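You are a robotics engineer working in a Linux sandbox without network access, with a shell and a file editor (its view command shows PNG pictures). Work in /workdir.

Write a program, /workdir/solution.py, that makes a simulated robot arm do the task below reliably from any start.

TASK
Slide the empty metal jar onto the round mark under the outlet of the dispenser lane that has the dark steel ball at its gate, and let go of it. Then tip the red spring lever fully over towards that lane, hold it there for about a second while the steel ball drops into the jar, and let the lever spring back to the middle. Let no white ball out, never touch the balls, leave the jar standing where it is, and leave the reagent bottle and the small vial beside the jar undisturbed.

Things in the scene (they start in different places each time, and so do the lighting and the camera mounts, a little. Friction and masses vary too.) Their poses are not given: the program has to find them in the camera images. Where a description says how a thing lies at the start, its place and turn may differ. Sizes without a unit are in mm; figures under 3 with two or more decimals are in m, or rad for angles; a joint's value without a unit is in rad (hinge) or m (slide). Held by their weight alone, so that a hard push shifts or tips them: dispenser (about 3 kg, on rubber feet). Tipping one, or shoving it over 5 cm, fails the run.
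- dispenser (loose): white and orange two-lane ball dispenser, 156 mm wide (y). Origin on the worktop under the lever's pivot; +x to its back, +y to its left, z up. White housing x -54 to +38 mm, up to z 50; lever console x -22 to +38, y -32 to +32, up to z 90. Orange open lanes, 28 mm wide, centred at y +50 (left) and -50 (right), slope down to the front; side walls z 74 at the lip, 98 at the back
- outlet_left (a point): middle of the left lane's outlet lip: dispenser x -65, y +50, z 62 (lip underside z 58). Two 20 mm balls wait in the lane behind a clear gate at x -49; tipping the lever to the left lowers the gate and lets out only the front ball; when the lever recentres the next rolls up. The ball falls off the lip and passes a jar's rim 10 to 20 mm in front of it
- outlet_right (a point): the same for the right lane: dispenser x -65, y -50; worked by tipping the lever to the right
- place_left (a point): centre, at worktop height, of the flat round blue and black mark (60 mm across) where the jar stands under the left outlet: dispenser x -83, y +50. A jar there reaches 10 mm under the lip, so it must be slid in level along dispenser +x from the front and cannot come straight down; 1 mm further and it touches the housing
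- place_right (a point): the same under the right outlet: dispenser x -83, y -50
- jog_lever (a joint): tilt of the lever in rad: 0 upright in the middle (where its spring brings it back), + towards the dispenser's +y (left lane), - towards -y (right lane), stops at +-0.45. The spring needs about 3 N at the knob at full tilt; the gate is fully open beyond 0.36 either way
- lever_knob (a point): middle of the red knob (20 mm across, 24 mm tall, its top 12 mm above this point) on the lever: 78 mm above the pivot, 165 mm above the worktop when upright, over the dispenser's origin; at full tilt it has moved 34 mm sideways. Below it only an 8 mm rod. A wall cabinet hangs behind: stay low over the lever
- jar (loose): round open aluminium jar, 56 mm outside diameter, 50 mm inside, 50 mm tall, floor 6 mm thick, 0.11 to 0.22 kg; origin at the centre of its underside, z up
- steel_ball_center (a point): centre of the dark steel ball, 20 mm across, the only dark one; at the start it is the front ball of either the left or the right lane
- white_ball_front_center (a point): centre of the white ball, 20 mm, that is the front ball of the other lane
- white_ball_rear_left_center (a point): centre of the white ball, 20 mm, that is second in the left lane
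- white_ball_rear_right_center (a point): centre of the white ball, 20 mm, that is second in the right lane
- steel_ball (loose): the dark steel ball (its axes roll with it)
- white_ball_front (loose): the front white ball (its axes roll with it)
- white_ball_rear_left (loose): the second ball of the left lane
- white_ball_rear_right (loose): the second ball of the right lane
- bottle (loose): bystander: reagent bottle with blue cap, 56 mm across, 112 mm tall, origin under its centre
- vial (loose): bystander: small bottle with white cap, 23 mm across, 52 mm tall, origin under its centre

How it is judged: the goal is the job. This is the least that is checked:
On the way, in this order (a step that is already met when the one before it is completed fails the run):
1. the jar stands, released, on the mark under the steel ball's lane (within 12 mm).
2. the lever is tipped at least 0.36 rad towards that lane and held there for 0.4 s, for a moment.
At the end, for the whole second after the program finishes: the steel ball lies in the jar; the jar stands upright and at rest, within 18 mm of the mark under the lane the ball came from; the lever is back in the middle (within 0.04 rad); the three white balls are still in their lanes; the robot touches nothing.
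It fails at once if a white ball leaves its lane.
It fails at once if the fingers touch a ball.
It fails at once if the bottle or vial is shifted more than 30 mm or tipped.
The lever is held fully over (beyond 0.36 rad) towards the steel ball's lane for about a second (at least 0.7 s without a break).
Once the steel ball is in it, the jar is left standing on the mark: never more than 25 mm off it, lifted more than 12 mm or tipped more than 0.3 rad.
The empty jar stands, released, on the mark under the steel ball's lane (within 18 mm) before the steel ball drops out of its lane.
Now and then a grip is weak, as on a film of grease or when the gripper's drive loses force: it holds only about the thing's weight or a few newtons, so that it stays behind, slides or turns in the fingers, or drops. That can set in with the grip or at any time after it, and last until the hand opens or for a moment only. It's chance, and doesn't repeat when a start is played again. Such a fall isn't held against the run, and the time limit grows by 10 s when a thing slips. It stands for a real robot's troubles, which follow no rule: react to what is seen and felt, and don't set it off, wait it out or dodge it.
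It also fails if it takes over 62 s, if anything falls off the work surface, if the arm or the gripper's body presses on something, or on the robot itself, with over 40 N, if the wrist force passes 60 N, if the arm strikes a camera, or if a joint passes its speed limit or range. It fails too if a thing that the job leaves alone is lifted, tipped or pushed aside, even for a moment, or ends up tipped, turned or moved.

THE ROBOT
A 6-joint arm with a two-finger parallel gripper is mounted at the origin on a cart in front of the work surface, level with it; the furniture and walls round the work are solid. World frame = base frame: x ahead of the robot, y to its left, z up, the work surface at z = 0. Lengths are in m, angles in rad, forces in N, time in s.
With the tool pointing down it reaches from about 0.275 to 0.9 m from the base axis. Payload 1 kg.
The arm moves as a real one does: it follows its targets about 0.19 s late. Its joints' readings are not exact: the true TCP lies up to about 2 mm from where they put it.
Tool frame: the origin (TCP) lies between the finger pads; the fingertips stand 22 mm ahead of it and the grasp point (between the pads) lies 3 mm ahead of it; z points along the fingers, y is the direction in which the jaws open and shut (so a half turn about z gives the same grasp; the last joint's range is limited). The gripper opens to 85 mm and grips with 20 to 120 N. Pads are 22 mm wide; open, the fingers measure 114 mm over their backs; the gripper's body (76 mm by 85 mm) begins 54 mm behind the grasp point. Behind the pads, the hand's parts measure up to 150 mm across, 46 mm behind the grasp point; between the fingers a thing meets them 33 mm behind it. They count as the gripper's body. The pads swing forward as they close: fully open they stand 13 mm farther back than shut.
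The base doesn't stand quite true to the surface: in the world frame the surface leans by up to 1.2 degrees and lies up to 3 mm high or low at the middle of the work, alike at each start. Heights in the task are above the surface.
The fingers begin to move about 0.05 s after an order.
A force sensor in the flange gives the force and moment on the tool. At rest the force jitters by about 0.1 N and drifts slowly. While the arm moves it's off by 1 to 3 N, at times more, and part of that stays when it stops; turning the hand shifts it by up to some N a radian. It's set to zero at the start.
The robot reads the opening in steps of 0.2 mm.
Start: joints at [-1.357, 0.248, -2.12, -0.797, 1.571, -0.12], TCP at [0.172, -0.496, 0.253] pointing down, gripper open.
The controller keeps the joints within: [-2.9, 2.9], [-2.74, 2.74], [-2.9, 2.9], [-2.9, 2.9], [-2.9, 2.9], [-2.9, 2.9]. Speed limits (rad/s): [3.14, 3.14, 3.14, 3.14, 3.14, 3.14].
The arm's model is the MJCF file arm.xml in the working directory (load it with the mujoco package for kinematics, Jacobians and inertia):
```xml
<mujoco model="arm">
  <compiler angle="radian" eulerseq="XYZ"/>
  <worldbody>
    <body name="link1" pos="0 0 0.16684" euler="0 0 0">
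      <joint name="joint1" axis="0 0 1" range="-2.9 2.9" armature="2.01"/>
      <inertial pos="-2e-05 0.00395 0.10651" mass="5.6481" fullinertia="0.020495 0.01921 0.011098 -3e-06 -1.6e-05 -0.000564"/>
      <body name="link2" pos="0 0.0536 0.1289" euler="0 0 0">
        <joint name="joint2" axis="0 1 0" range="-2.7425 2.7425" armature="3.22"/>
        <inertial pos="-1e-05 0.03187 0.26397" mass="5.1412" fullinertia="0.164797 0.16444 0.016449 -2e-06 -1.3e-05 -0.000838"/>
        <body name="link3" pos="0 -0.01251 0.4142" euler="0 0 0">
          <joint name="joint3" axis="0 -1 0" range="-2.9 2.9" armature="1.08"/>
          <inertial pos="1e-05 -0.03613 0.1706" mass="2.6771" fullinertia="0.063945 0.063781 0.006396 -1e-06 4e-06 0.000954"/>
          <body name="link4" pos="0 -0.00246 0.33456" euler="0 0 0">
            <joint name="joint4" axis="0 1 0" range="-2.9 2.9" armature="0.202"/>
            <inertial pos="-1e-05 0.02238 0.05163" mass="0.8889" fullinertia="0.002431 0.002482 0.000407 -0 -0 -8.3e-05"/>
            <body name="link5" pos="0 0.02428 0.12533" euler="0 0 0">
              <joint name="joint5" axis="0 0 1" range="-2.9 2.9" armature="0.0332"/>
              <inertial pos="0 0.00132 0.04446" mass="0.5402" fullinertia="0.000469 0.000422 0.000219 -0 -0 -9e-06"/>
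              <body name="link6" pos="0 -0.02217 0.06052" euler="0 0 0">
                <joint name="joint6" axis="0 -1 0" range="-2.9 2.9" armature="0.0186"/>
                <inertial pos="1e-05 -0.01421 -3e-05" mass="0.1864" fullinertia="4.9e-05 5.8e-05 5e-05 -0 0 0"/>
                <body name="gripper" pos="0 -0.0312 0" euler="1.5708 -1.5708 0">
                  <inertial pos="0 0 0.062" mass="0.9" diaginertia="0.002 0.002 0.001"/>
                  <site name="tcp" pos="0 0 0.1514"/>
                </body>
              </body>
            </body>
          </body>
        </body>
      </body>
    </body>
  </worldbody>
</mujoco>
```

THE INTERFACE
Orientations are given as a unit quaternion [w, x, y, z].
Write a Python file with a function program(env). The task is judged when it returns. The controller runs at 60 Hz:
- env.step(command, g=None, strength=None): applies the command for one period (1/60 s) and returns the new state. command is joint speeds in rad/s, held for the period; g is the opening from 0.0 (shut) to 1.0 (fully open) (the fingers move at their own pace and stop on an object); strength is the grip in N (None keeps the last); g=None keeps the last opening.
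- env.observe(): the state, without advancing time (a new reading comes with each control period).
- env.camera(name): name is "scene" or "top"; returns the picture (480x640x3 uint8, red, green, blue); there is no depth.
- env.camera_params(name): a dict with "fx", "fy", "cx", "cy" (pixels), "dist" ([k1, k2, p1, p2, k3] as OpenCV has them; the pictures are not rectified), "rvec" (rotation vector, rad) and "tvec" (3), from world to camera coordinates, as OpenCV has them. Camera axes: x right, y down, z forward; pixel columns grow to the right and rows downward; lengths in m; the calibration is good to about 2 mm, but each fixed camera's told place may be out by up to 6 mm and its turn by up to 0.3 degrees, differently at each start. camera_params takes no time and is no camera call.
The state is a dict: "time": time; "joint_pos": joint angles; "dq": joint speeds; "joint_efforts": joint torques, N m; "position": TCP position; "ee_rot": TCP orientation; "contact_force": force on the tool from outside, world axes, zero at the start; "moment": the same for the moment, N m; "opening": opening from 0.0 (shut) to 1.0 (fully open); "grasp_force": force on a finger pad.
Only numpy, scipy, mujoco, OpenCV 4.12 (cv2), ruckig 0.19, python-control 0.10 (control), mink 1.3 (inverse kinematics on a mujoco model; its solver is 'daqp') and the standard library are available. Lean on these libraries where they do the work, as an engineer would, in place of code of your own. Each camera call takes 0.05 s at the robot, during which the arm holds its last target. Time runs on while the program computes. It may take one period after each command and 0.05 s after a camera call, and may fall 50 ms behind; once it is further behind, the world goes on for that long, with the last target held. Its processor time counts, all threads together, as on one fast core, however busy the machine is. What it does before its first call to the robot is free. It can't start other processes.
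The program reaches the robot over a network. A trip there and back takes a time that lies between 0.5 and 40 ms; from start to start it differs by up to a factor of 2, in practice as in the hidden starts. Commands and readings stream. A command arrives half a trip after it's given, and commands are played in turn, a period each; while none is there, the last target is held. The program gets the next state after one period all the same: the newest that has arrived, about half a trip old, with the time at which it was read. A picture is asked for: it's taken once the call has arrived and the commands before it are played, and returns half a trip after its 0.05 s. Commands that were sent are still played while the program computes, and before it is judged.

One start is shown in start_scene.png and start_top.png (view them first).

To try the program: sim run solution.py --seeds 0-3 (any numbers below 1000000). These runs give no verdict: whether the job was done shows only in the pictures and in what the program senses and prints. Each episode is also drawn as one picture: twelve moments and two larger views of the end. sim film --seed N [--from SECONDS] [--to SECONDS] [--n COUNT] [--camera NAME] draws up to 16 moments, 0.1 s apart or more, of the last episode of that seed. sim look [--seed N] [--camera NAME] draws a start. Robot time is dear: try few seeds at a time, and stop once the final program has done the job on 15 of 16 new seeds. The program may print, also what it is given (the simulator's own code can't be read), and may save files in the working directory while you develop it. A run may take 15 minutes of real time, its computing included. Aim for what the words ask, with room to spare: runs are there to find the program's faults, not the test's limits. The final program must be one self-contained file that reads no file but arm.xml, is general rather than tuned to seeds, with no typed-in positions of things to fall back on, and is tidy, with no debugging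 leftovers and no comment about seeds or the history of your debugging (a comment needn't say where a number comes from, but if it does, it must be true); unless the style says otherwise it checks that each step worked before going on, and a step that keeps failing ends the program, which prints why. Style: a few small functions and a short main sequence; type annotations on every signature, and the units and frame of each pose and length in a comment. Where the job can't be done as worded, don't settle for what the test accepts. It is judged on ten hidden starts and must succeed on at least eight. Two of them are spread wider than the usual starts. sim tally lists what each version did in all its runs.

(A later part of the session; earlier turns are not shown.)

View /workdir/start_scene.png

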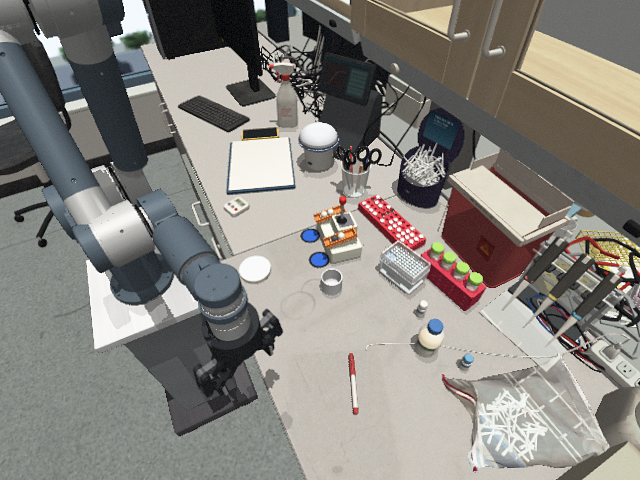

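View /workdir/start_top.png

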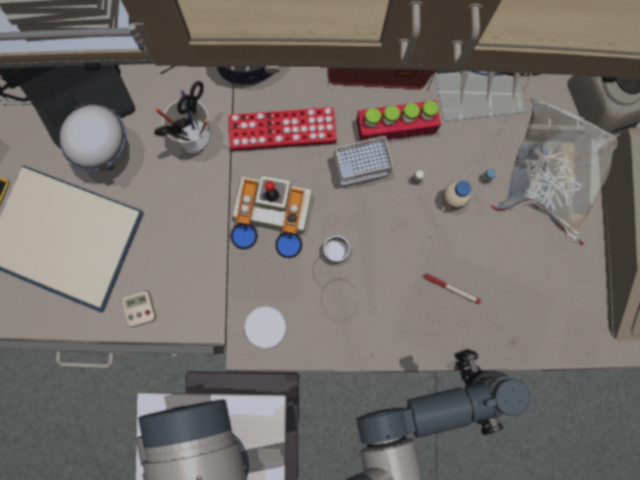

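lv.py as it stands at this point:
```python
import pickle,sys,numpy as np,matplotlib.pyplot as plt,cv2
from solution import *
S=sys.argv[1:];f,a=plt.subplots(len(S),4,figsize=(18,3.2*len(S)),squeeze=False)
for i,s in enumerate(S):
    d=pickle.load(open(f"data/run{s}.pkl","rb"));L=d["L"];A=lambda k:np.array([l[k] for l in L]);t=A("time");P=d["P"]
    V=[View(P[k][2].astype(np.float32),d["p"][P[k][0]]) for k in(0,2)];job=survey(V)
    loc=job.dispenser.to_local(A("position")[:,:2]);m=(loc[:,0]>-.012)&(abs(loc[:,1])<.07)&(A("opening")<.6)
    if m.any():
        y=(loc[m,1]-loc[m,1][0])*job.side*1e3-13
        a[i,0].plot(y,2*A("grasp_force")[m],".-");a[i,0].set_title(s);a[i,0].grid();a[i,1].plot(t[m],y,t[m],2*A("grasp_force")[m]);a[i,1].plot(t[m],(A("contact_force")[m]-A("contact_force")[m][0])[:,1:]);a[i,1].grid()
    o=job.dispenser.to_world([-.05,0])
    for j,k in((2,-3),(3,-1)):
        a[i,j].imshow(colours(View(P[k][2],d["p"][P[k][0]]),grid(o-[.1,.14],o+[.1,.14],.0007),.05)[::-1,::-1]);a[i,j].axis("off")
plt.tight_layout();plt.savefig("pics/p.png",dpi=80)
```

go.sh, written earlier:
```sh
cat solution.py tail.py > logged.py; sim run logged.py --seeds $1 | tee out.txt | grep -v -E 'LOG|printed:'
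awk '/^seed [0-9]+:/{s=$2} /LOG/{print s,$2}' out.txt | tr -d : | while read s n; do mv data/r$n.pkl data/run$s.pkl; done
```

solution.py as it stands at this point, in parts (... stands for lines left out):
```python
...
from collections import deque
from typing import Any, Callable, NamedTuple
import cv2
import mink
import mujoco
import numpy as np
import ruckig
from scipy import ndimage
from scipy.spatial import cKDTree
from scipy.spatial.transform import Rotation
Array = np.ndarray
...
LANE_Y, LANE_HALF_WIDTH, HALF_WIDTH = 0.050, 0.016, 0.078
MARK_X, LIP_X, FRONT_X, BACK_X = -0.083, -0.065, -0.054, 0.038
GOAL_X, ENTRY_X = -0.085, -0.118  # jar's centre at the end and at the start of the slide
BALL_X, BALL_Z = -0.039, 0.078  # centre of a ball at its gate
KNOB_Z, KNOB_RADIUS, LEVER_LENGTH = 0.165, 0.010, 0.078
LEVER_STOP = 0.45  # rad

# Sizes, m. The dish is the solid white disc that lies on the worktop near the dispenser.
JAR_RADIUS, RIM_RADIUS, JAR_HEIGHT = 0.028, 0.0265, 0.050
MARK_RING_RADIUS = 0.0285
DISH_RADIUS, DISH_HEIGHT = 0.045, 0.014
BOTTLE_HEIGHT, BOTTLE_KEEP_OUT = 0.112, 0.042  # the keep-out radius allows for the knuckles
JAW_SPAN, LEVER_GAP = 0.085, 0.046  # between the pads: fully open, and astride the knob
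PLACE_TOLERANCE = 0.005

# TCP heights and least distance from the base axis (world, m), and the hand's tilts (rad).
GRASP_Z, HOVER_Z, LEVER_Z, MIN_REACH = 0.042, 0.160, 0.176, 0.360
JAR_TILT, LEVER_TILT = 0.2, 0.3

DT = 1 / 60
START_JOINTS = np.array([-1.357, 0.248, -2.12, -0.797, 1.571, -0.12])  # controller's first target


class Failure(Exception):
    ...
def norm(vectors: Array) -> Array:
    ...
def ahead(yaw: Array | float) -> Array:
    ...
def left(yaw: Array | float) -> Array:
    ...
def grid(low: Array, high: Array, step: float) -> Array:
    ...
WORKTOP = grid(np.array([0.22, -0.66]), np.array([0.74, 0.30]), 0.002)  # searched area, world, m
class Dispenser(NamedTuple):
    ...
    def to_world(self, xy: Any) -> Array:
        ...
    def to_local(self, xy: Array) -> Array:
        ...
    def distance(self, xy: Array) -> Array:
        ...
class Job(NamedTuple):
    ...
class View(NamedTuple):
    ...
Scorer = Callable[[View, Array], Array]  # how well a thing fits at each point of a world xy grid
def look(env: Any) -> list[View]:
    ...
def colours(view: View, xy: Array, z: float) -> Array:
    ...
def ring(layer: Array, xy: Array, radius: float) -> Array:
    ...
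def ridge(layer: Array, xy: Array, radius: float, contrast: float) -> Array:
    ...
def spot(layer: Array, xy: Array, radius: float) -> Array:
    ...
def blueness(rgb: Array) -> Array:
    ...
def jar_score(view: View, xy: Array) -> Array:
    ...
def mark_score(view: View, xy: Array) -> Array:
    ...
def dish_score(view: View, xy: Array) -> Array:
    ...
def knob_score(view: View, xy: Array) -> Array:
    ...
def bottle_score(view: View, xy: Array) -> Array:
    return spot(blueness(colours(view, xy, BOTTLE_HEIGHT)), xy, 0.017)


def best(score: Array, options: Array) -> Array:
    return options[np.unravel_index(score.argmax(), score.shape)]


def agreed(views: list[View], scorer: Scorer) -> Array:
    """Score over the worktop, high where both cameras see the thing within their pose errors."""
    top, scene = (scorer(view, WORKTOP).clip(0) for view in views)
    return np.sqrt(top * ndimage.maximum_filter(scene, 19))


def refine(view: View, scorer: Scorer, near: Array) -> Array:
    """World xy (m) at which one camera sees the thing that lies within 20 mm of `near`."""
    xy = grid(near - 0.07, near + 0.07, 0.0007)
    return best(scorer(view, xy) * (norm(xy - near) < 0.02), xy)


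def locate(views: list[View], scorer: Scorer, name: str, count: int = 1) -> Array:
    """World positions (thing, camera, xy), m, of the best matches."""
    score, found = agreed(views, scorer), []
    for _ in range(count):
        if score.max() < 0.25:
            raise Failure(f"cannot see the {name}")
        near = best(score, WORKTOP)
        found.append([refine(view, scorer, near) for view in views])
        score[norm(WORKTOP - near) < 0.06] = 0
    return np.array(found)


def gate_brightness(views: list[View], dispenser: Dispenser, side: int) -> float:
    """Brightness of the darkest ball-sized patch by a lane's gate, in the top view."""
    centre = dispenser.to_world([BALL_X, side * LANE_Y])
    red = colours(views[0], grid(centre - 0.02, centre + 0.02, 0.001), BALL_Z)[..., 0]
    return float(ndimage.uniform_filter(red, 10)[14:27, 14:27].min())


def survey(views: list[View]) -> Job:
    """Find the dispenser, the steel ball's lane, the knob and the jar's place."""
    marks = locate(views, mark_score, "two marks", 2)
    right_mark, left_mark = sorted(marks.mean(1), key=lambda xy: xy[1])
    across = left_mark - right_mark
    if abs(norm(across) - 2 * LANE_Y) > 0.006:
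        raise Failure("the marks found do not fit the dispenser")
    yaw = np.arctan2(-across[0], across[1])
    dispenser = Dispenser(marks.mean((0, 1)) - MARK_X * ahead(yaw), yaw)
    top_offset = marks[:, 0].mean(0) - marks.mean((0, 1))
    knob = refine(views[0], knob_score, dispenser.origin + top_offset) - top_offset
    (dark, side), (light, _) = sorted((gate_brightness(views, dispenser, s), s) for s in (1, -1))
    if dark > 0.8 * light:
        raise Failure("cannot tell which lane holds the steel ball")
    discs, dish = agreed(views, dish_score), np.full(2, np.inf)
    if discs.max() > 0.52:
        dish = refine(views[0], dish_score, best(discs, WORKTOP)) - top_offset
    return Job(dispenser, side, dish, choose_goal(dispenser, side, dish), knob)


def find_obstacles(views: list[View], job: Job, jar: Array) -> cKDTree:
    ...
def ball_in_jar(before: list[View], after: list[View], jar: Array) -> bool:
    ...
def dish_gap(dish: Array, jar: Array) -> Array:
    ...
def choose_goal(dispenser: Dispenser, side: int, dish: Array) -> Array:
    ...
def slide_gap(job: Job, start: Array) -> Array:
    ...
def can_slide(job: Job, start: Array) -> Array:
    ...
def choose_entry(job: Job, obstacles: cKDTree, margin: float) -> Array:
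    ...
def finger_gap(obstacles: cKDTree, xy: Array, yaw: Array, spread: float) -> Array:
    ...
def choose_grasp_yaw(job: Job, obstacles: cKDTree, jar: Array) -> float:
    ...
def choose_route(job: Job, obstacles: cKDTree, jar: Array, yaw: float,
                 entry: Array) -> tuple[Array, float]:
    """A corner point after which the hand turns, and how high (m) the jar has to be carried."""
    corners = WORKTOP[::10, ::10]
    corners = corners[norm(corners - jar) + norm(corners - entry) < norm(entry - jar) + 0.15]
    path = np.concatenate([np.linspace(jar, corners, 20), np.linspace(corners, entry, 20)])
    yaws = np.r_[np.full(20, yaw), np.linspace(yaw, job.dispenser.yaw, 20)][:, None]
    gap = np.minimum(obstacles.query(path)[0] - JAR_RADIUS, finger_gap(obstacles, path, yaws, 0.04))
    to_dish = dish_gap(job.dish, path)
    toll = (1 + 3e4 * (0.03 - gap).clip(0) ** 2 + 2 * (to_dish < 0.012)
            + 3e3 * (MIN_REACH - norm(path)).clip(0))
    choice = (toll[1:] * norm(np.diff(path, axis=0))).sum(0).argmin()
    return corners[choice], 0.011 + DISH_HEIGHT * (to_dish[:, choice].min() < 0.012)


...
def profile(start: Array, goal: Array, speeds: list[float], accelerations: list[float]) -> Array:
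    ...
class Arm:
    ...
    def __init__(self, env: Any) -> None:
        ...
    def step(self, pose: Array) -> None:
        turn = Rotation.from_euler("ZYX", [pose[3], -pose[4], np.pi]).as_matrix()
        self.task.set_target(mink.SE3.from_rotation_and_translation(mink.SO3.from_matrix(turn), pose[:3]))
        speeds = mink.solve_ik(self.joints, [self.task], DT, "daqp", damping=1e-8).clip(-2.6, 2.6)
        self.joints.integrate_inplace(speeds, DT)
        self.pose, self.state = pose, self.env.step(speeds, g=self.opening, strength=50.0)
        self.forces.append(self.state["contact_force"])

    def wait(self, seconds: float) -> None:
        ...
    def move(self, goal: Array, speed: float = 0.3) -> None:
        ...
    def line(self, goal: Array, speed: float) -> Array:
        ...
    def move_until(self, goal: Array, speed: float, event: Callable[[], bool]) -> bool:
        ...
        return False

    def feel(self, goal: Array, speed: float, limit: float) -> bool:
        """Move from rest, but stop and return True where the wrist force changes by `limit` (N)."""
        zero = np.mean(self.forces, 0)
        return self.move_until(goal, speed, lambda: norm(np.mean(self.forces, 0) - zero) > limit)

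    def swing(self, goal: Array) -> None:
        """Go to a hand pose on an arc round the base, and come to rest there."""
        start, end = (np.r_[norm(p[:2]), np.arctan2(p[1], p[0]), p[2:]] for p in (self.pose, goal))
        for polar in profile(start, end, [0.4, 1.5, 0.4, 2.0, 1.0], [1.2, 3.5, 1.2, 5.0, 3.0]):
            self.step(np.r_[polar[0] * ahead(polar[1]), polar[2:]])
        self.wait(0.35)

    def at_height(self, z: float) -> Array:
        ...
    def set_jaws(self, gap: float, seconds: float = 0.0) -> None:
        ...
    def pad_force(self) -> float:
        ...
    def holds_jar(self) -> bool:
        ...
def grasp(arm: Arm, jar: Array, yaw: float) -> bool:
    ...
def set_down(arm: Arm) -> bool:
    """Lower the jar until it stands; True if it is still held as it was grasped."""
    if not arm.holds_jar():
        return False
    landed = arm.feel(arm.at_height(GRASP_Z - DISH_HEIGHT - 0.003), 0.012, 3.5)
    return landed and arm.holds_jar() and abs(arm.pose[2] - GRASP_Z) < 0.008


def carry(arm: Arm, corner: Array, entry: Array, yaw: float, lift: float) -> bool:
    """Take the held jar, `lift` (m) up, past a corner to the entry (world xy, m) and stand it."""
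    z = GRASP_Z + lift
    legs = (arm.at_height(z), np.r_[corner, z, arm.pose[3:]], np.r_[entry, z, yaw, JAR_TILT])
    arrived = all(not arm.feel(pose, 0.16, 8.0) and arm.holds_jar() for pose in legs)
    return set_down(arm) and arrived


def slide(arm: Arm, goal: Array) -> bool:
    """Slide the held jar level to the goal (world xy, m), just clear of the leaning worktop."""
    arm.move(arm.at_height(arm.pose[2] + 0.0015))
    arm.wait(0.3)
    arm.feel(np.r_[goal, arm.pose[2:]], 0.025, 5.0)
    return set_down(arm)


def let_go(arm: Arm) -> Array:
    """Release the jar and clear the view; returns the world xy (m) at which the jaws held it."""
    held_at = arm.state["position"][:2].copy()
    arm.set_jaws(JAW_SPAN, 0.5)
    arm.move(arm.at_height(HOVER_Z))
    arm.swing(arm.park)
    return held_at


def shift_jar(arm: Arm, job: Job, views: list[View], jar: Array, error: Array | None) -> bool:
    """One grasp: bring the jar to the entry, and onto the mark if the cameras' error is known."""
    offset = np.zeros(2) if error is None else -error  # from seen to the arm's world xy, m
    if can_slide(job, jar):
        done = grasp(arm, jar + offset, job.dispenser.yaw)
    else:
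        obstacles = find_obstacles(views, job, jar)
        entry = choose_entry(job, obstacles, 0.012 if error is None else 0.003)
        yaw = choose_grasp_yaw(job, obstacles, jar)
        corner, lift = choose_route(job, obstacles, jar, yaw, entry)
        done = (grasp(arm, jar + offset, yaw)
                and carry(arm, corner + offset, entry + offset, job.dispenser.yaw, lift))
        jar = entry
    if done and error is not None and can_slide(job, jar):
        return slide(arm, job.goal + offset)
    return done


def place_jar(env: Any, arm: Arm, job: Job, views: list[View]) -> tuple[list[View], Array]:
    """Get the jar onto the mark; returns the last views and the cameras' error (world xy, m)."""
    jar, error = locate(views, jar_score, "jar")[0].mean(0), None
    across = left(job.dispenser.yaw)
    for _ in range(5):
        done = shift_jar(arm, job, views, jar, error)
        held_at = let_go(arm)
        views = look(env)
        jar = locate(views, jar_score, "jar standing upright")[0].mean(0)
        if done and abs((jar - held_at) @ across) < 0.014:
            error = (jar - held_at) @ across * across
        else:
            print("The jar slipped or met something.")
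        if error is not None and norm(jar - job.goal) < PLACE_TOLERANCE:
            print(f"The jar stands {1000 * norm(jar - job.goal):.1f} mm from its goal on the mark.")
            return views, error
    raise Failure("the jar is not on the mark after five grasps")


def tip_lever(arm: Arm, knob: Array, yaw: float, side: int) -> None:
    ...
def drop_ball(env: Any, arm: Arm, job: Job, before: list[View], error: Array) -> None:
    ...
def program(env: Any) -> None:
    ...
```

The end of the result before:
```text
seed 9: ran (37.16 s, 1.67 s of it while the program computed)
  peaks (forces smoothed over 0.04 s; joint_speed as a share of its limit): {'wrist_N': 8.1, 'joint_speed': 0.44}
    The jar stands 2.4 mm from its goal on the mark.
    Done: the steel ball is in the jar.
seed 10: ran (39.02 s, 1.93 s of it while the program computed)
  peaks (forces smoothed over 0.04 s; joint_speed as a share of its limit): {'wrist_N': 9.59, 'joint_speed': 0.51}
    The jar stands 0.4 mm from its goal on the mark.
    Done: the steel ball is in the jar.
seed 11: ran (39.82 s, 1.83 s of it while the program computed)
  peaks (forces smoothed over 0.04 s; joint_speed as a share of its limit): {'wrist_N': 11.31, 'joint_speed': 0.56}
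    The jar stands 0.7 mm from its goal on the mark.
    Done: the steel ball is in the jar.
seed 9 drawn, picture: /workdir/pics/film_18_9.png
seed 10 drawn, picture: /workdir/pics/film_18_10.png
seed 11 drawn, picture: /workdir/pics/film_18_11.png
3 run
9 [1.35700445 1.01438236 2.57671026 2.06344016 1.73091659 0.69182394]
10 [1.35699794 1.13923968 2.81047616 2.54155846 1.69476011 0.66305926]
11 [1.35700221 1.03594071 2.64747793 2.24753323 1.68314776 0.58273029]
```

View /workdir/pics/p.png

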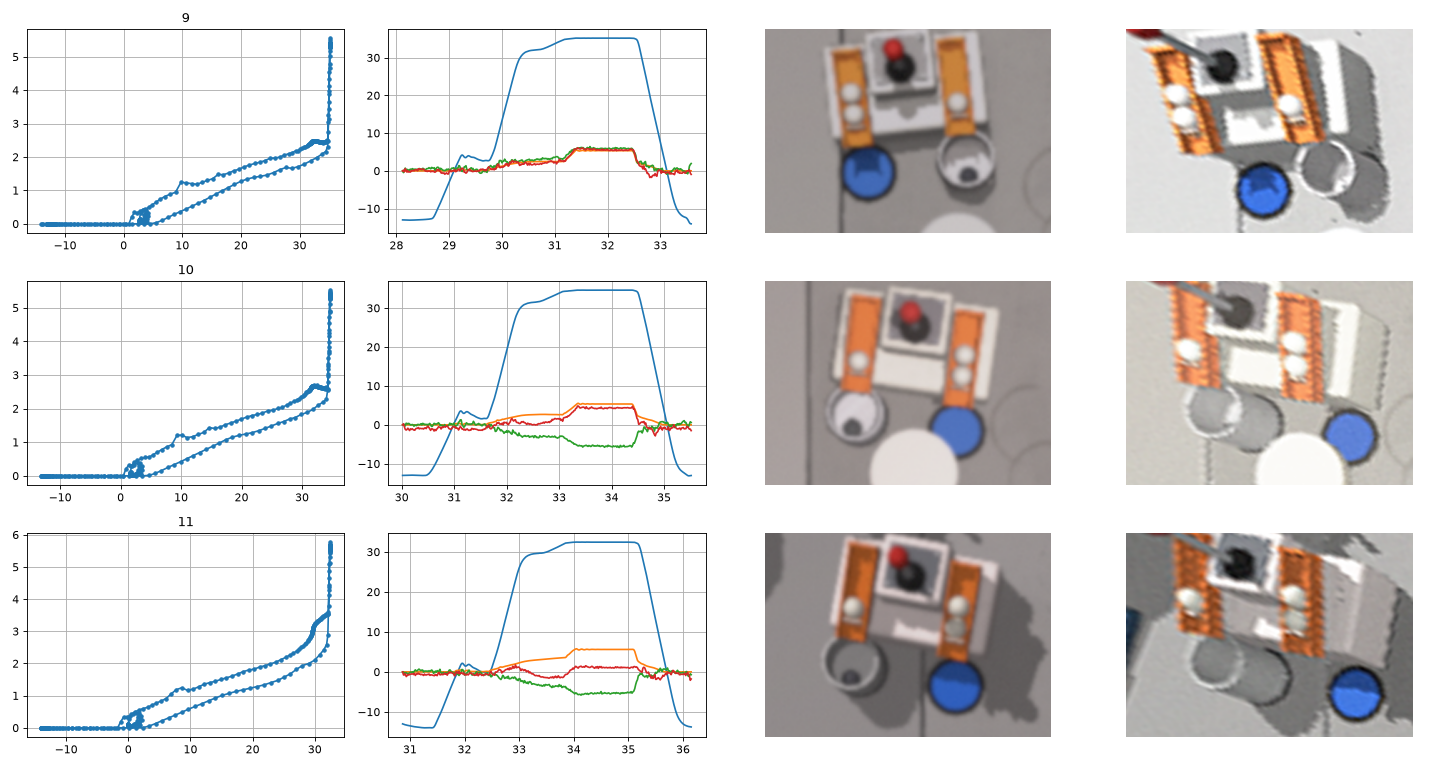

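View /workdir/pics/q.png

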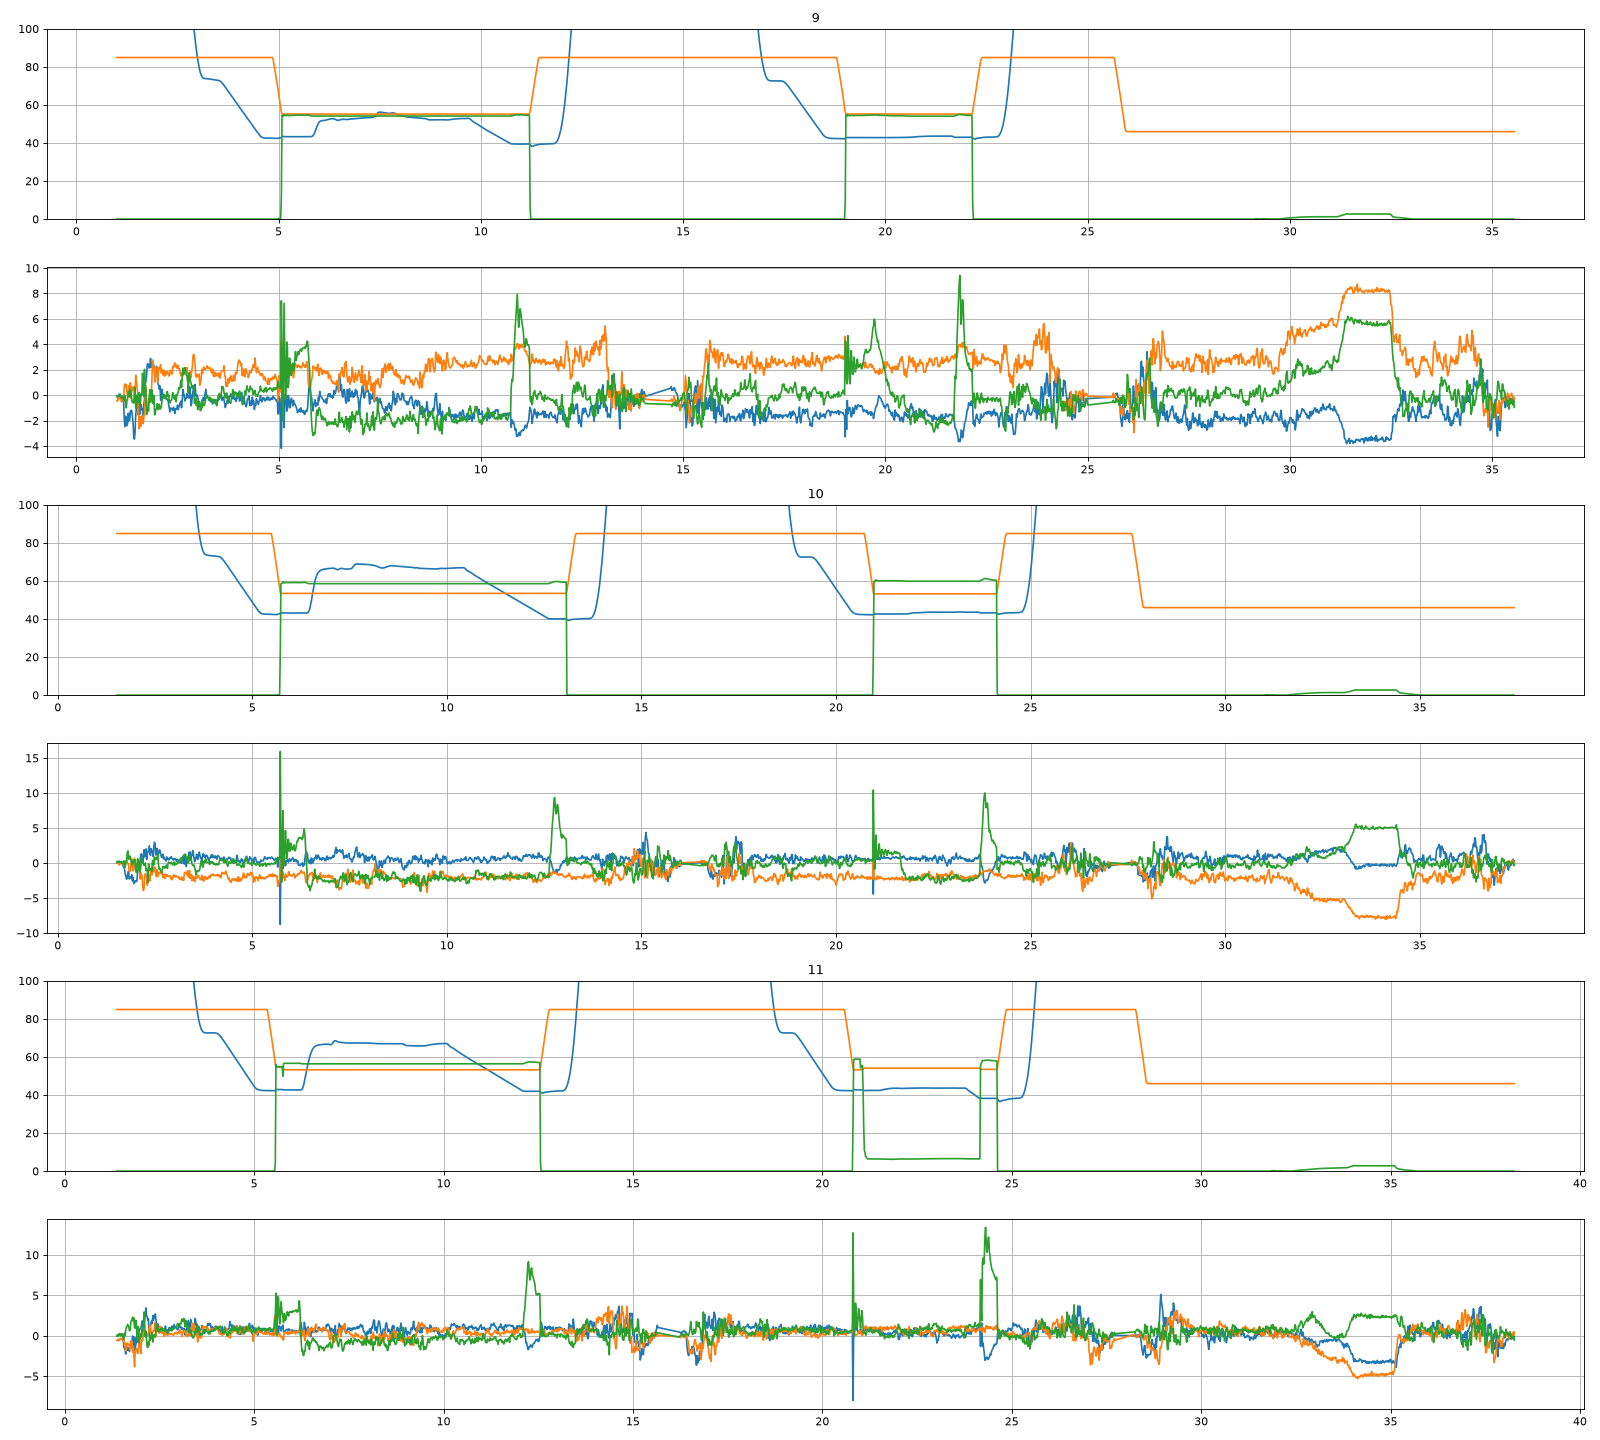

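```bash
cd /workdir; cat > k.py <<'E'
from solution import *
import pickle
class E:
    def observe(s): return {"contact_force":np.zeros(3)}
    def step(s,*a,**k): return s.observe()
for tilt in(0,.1,.2,.3):
  for r in(.34,.36,.38,.40,.42):
    o=[]
    for z in(.04,.12,.17):
        a=Arm(E());a.swing(np.r_[r,0,z,0,tilt]);o.append("q3 %.2f q4 %.2f r4 %.3f"%(a.joints.q[2],a.joints.q[3],a.joints.data.body("link4").xpos[0]))
    print(tilt,r,o)
L=pickle.load(open("data/run10.pkl","rb"))["L"];l=min(L,key=lambda l:l["joint_pos"][2]);print(l["time"],l["position"])
for s in(0,1,9,10,11):
    d=pickle.load(open(f"data/run{s}.pkl","rb"));P=d["P"];o=[]
    for i in range(0,len(P),4):
        V=[View(np.mean([P[k][2],P[k+1][2]],0,dtype=np.float32),d["p"][P[k][0]]) for k in(i,i+2)]
        S=agreed(V,jar_score);p=best(S,WORKTOP);J=locate(V,jar_score,"")[0];o.append("%.2f/%.2f %s"%(S.max(),S[norm(WORKTOP-p)>.04].max(),np.round((J[1]-J[0])*1e3,1)))
    print(s,o)
E
python3 k.py
```

```text
0 0.34 ['q3 -2.78 q4 -2.24 r4 0.153', 'q3 -2.79 q4 -1.75 r4 0.153', 'q3 -2.74 q4 -1.36 r4 0.153']
0 0.36 ['q3 -2.72 q4 -2.11 r4 0.173', 'q3 -2.73 q4 -1.67 r4 0.173', 'q3 -2.69 q4 -1.33 r4 0.173']
0 0.38 ['q3 -2.66 q4 -2.00 r4 0.193', 'q3 -2.67 q4 -1.60 r4 0.193', 'q3 -2.63 q4 -1.30 r4 0.193']
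0 0.4 ['q3 -2.60 q4 -1.90 r4 0.213', 'q3 -2.61 q4 -1.54 r4 0.213', 'q3 -2.57 q4 -1.27 r4 0.213']
0 0.42 ['q3 -2.54 q4 -1.82 r4 0.233', 'q3 -2.55 q4 -1.48 r4 0.233', 'q3 -2.52 q4 -1.24 r4 0.233']
0.1 0.34 ['q3 -2.81 q4 -2.57 r4 0.133', 'q3 -2.87 q4 -2.12 r4 0.133', 'q3 -2.83 q4 -1.66 r4 0.133']
0.1 0.36 ['q3 -2.75 q4 -2.41 r4 0.153', 'q3 -2.80 q4 -1.99 r4 0.153', 'q3 -2.77 q4 -1.61 r4 0.153']
0.1 0.38 ['q3 -2.70 q4 -2.28 r4 0.173', 'q3 -2.74 q4 -1.89 r4 0.173', 'q3 -2.71 q4 -1.56 r4 0.173']
0.1 0.4 ['q3 -2.64 q4 -2.16 r4 0.193', 'q3 -2.68 q4 -1.81 r4 0.193', 'q3 -2.65 q4 -1.52 r4 0.193']
0.1 0.42 ['q3 -2.58 q4 -2.07 r4 0.213', 'q3 -2.61 q4 -1.73 r4 0.213', 'q3 -2.59 q4 -1.48 r4 0.213']
0.2 0.34 ['q3 -2.82 q4 -2.88 r4 0.116', 'q3 -2.90 q4 -2.43 r4 0.125', 'q3 -2.90 q4 -2.02 r4 0.119']
0.2 0.36 ['q3 -2.77 q4 -2.70 r4 0.136', 'q3 -2.86 q4 -2.36 r4 0.136', 'q3 -2.84 q4 -1.95 r4 0.136']
0.2 0.38 ['q3 -2.71 q4 -2.55 r4 0.156', 'q3 -2.79 q4 -2.21 r4 0.156', 'q3 -2.78 q4 -1.86 r4 0.156']
0.2 0.4 ['q3 -2.66 q4 -2.43 r4 0.176', 'q3 -2.73 q4 -2.10 r4 0.176', 'q3 -2.72 q4 -1.79 r4 0.176']
0.2 0.42 ['q3 -2.61 q4 -2.32 r4 0.196', 'q3 -2.67 q4 -2.01 r4 0.196', 'q3 -2.66 q4 -1.73 r4 0.196']
0.3 0.34 ['q3 -2.79 q4 -2.90 r4 0.121', 'q3 -2.90 q4 -2.76 r4 0.120', 'q3 -2.90 q4 -2.19 r4 0.122']
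0.3 0.36 ['q3 -2.76 q4 -2.90 r4 0.126', 'q3 -2.90 q4 -2.75 r4 0.121', 'q3 -2.90 q4 -2.31 r4 0.124']
0.3 0.38 ['q3 -2.71 q4 -2.81 r4 0.140', 'q3 -2.83 q4 -2.56 r4 0.140', 'q3 -2.84 q4 -2.21 r4 0.140']
0.3 0.4 ['q3 -2.66 q4 -2.67 r4 0.160', 'q3 -2.77 q4 -2.41 r4 0.160', 'q3 -2.78 q4 -2.11 r4 0.160']
0.3 0.42 ['q3 -2.61 q4 -2.55 r4 0.180', 'q3 -2.71 q4 -2.29 r4 0.180', 'q3 -2.71 q4 -2.02 r4 0.180']
8.95 [ 0.30445508 -0.19459814  0.06733426]
0 ['0.72/0.25 [-4.9  2.1]', '0.67/0.25 [-4.9  2.1]', '0.53/0.25 [-4.9  2.1]', '0.63/0.25 [-4.2  2.1]']
1 ['0.60/0.29 [ 6.3 -5.6]', '0.63/0.29 [ 5.6 -8.4]', '0.56/0.29 [ 6.3 -7.7]', '0.64/0.29 [ 7.  -8.4]']
9 ['0.66/0.31 [-9.1  5.6]', '0.67/0.31 [-11.2   3.5]', '0.60/0.31 [-10.5   2.8]', '0.70/0.31 [-11.2   3.5]']
10 ['0.66/0.23 [3.5 4.9]', '0.51/0.23 [2.8 4.2]', '0.41/0.23 [2.8 4.2]', '0.48/0.23 [2.8 3.5]']
11 ['0.80/0.31 [ 0.  -2.8]', '0.81/0.31 [ 0.7 -4.9]', '0.58/0.31 [ 0.  -4.2]', '0.65/0.31 [ 0.7 -4.2]']
```

```bash
cd /workdir; python3 - <<'E'
s=open("solution.py").read()
def between(a,b,new):
    global s
    i=s.index(a);j=s.index(b,i);s=s[:i]+new+s[j:]
def r(a,b):
    global s
    assert s.count(a)==1,a
    s=s.replace(a,b)
r("= 0.2, 0.3","= 0.15, 0.25");r("PLACE_TOLERANCE = 0.005","PLACE_TOLERANCE = 0.0045\nGRIP = 50.0  # N");r("strength=50.0","strength=GRIP")
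r("(MIN_REACH - norm(path))","(MIN_REACH + 0.02 - norm(path))")
r('''    corners = corners[norm(corners - jar) + norm(corners - entry) < norm(entry - jar) + 0.15]
''','''    detour = norm(corners - jar) + norm(corners - entry) - norm(entry - jar)
    corners = corners[(detour < 0.15) & (norm(corners) > MIN_REACH)]
''')
r("tuple[Array, float]:\n    \"\"\"A corner point after which the hand turns, and how high (m) the jar has to be carried.","tuple[Array, bool]:\n    \"\"\"A corner point after which the hand turns, and whether the route crosses the dish.")
r("0.011 + DISH_HEIGHT * (to_dish[:, choice].min() < 0.012)","bool(to_dish[:, choice].min() < 0.012)")
between("def agreed(","def refine(",'''def agreed(views: list[View], scorer: Scorer, xy: Array = WORKTOP) -> Array:
    """Score on a world grid, high where both cameras see the thing within their pose errors."""
    top, scene = (scorer(view, xy).clip(0) for view in views)
    return np.sqrt(top * ndimage.maximum_filter(scene, 19))


''')
between("def locate(","def gate_brightness(",'''def find_marks(views: list[View]) -> Array:
    """World positions (mark, camera, xy), m, of the two marks."""
    score, marks = agreed(views, mark_score), []
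    for _ in range(2):
        if score.max() < 0.1:
            raise Failure("cannot see both marks")
        near = best(score, WORKTOP)
        marks.append([refine(view, mark_score, near) for view in views])
        score[norm(WORKTOP - near) < 0.06] = 0
    return np.array(marks)


def find_jar(views: list[View], near: Array | None = None) -> Array:
    """World xy (m) of the jar, looked for round `near` first and then on the whole worktop."""
    searches = [] if near is None else [(grid(near - 0.06, near + 0.06, 0.002), 0.27)]
    for xy, least in searches + [(WORKTOP, 0.35)]:
        score = agreed(views, jar_score, xy)
        if score.max() > least:
            return np.mean([refine(view, jar_score, best(score, xy)) for view in views], 0)
    raise Failure("cannot see the jar standing upright")


''')
r('locate(views, mark_score, "two marks", 2)',"find_marks(views)")
between("    def feel(","    def swing(",'''    def feel(self, goal: Array, speed: float, limit: float,
             event: Callable[[], bool] = lambda: False) -> bool:
        """As move_until, from rest; a change in the wrist force of `limit` (N) stops it too."""
        zero = np.mean(self.forces, 0)
        return self.move_until(goal, speed, lambda: norm(np.mean(self.forces, 0) - zero) > limit or event())

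''')
between("def carry(","def let_go(",'''def carry(arm: Arm, job: Job, corner: Array, entry: Array, over_dish: bool) -> bool:
    """Take the held jar low past a corner to the entry (world xy, m) and stand it there."""
    def slipping() -> bool:
        can_stand = dish_gap(job.dish, arm.state["position"][:2]) > 0.008
        return not arm.holds_jar() or (arm.pad_force() < GRIP / 2 and can_stand)

    z, speed = (GRASP_Z + 0.010 + DISH_HEIGHT, 0.09) if over_dish else (GRASP_Z + 0.011, 0.15)
    arm.move(arm.at_height(z))
    arm.wait(0.3)
    legs = (np.r_[corner, z, arm.pose[3:]], np.r_[entry, z, job.dispenser.yaw, JAR_TILT])
    stopped = any(arm.feel(pose, speed, 11.0, slipping) for pose in legs)
    return set_down(arm) and not stopped


def slide(arm: Arm, goal: Array) -> bool:
    """Slide the held jar level to the goal (world xy, m), just clear of the leaning worktop."""
    arm.move(arm.at_height(arm.state["position"][2] + 0.0015))
    arm.wait(0.4)
    stopped = arm.feel(np.r_[goal, arm.pose[2:]], 0.025, 6.0, lambda: not arm.holds_jar())
    return set_down(arm) and not stopped


''')
between("def let_go(","def shift_jar(",'''def let_go(arm: Arm) -> None:
    """Release the jar and clear the cameras' view."""
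    arm.set_jaws(JAW_SPAN, 0.5)
    arm.move(arm.at_height(HOVER_Z))
    arm.swing(arm.park)


''')
r("corner, lift = ","corner, over_dish = ")
r("carry(arm, corner + offset, entry + offset, job.dispenser.yaw, lift)","carry(arm, job, corner + offset, entry + offset, over_dish)")
between('    jar, error = locate','        if error is not None and norm','''    jar, error = find_jar(views), None
    for _ in range(5):
        if not shift_jar(arm, job, views, jar, error):
            print("The grip was weak, or the jar slipped or met something.")
        held_at, yaw = arm.state["position"][:2], arm.pose[3]
        centred = arm.holds_jar() and abs(yaw - job.dispenser.yaw) < 0.1
        let_go(arm)
        views = look(env)
        jar = find_jar(views, held_at)
        if centred and norm(jar - held_at) < 0.02:
            error = (jar - held_at) @ left(yaw) * left(yaw)  # the jaws centre it on this axis only
''')
open("solution.py","w").write(s)
import pickle,cv2,numpy as np
d=pickle.load(open("data/s0.pkl","rb"))
def ray(c,u):
    p=d[c+"_p"];R=cv2.Rodrigues(p["rvec"])[0];K=np.array([[p["fx"],0,p["cx"]],[0,p["fy"],p["cy"]],[0,0,1]])
    n=cv2.undistortPoints(np.array([[u]],float),K,p["dist"])[0,0];return (-R.T@p["tvec"])[[0,2]],(R.T@[*n,1])[[0,2]]
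for u in((600,195),(600,162)):
    (a,b),(c,e)=ray("top",(320,62)),ray("scene",u);print("cabinet edge x,z",a+b*np.linalg.solve(np.c_[b,-e],c-a)[0])
E
sh go.sh 20-25; python3 lv.py 20 21 22 23 24 25
```

View /workdir/pics/p.png

```text
cabinet edge x,z [0.6698632  0.49077291]
cabinet edge x,z [0.64699738 0.54098838]
seed 20: ran (2.24 s, 0.73 s of it while the program computed)
  peaks (forces smoothed over 0.04 s; joint_speed as a share of its limit): {'wrist_N': 0.07, 'joint_speed': 0.0}
    Stopped: the white dish covers the mark, so the jar cannot stand on it.
seed 21: ran (44.55 s, 1.18 s of it while the program computed)
  peaks (forces smoothed over 0.04 s; joint_speed as a share of its limit): {'wrist_N': 7.52, 'joint_speed': 0.45}
    The jar stands 0.9 mm from its goal on the mark.
    Done: the steel ball is in the jar.
seed 22: ran (37.6 s, 1.47 s of it while the program computed)
  peaks (forces smoothed over 0.04 s; joint_speed as a share of its limit): {'wrist_N': 11.64, 'joint_speed': 0.46}
    The jar stands 0.7 mm from its goal on the mark.
    Done: the steel ball is in the jar.
seed 23: ran (36.72 s, 1.05 s of it while the program computed)
  peaks (forces smoothed over 0.04 s; joint_speed as a share of its limit): {'wrist_N': 12.38, 'joint_speed': 0.47}
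    The jar stands 0.5 mm from its goal on the mark.
    Done: the steel ball is in the jar.
seed 24: ran (35.76 s, 1.09 s of it while the program computed)
  peaks (forces smoothed over 0.04 s; joint_speed as a share of its limit): {'wrist_N': 9.44, 'joint_speed': 0.44}
    The jar stands 0.6 mm from its goal on the mark.
    Done: the steel ball is in the jar.
seed 25: ran (38.78 s, 1.14 s of it while the program computed)
  peaks (forces smoothed over 0.04 s; joint_speed as a share of its limit): {'wrist_N': 9.37, 'joint_speed': 0.5}
    The jar stands 0.6 mm from its goal on the mark.
    Done: the steel ball is in the jar.
seed 21 drawn, picture: /workdir/pics/film_24_21.png
seed 22 drawn, picture: /workdir/pics/film_24_22.png
seed 23 drawn, picture: /workdir/pics/film_24_23.png
seed 24 drawn, picture: /workdir/pics/film_24_24.png
seed 25 drawn, picture: /workdir/pics/film_24_25.png
6 run
Traceback (most recent call last):
  File "/workdir/lv.py", line 6, in <module>
    V=[View(P[k][2].astype(np.float32),d["p"][P[k][0]]) for k in(0,2)];job=survey(V)
                                                                           ~~~~~~^^^
  File "/workdir/solution.py", line 241, in survey
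    return Job(dispenser, side, dish, choose_goal(dispenser, side, dish), knob)
                                      ~~~~~~~~~~~^^^^^^^^^^^^^^^^^^^^^^^
  File "/workdir/solution.py", line 281, in choose_goal
    raise Failure("the white dish covers the mark, so the jar cannot stand on it")
solution.Failure: the white dish covers the mark, so the jar cannot stand on it
```

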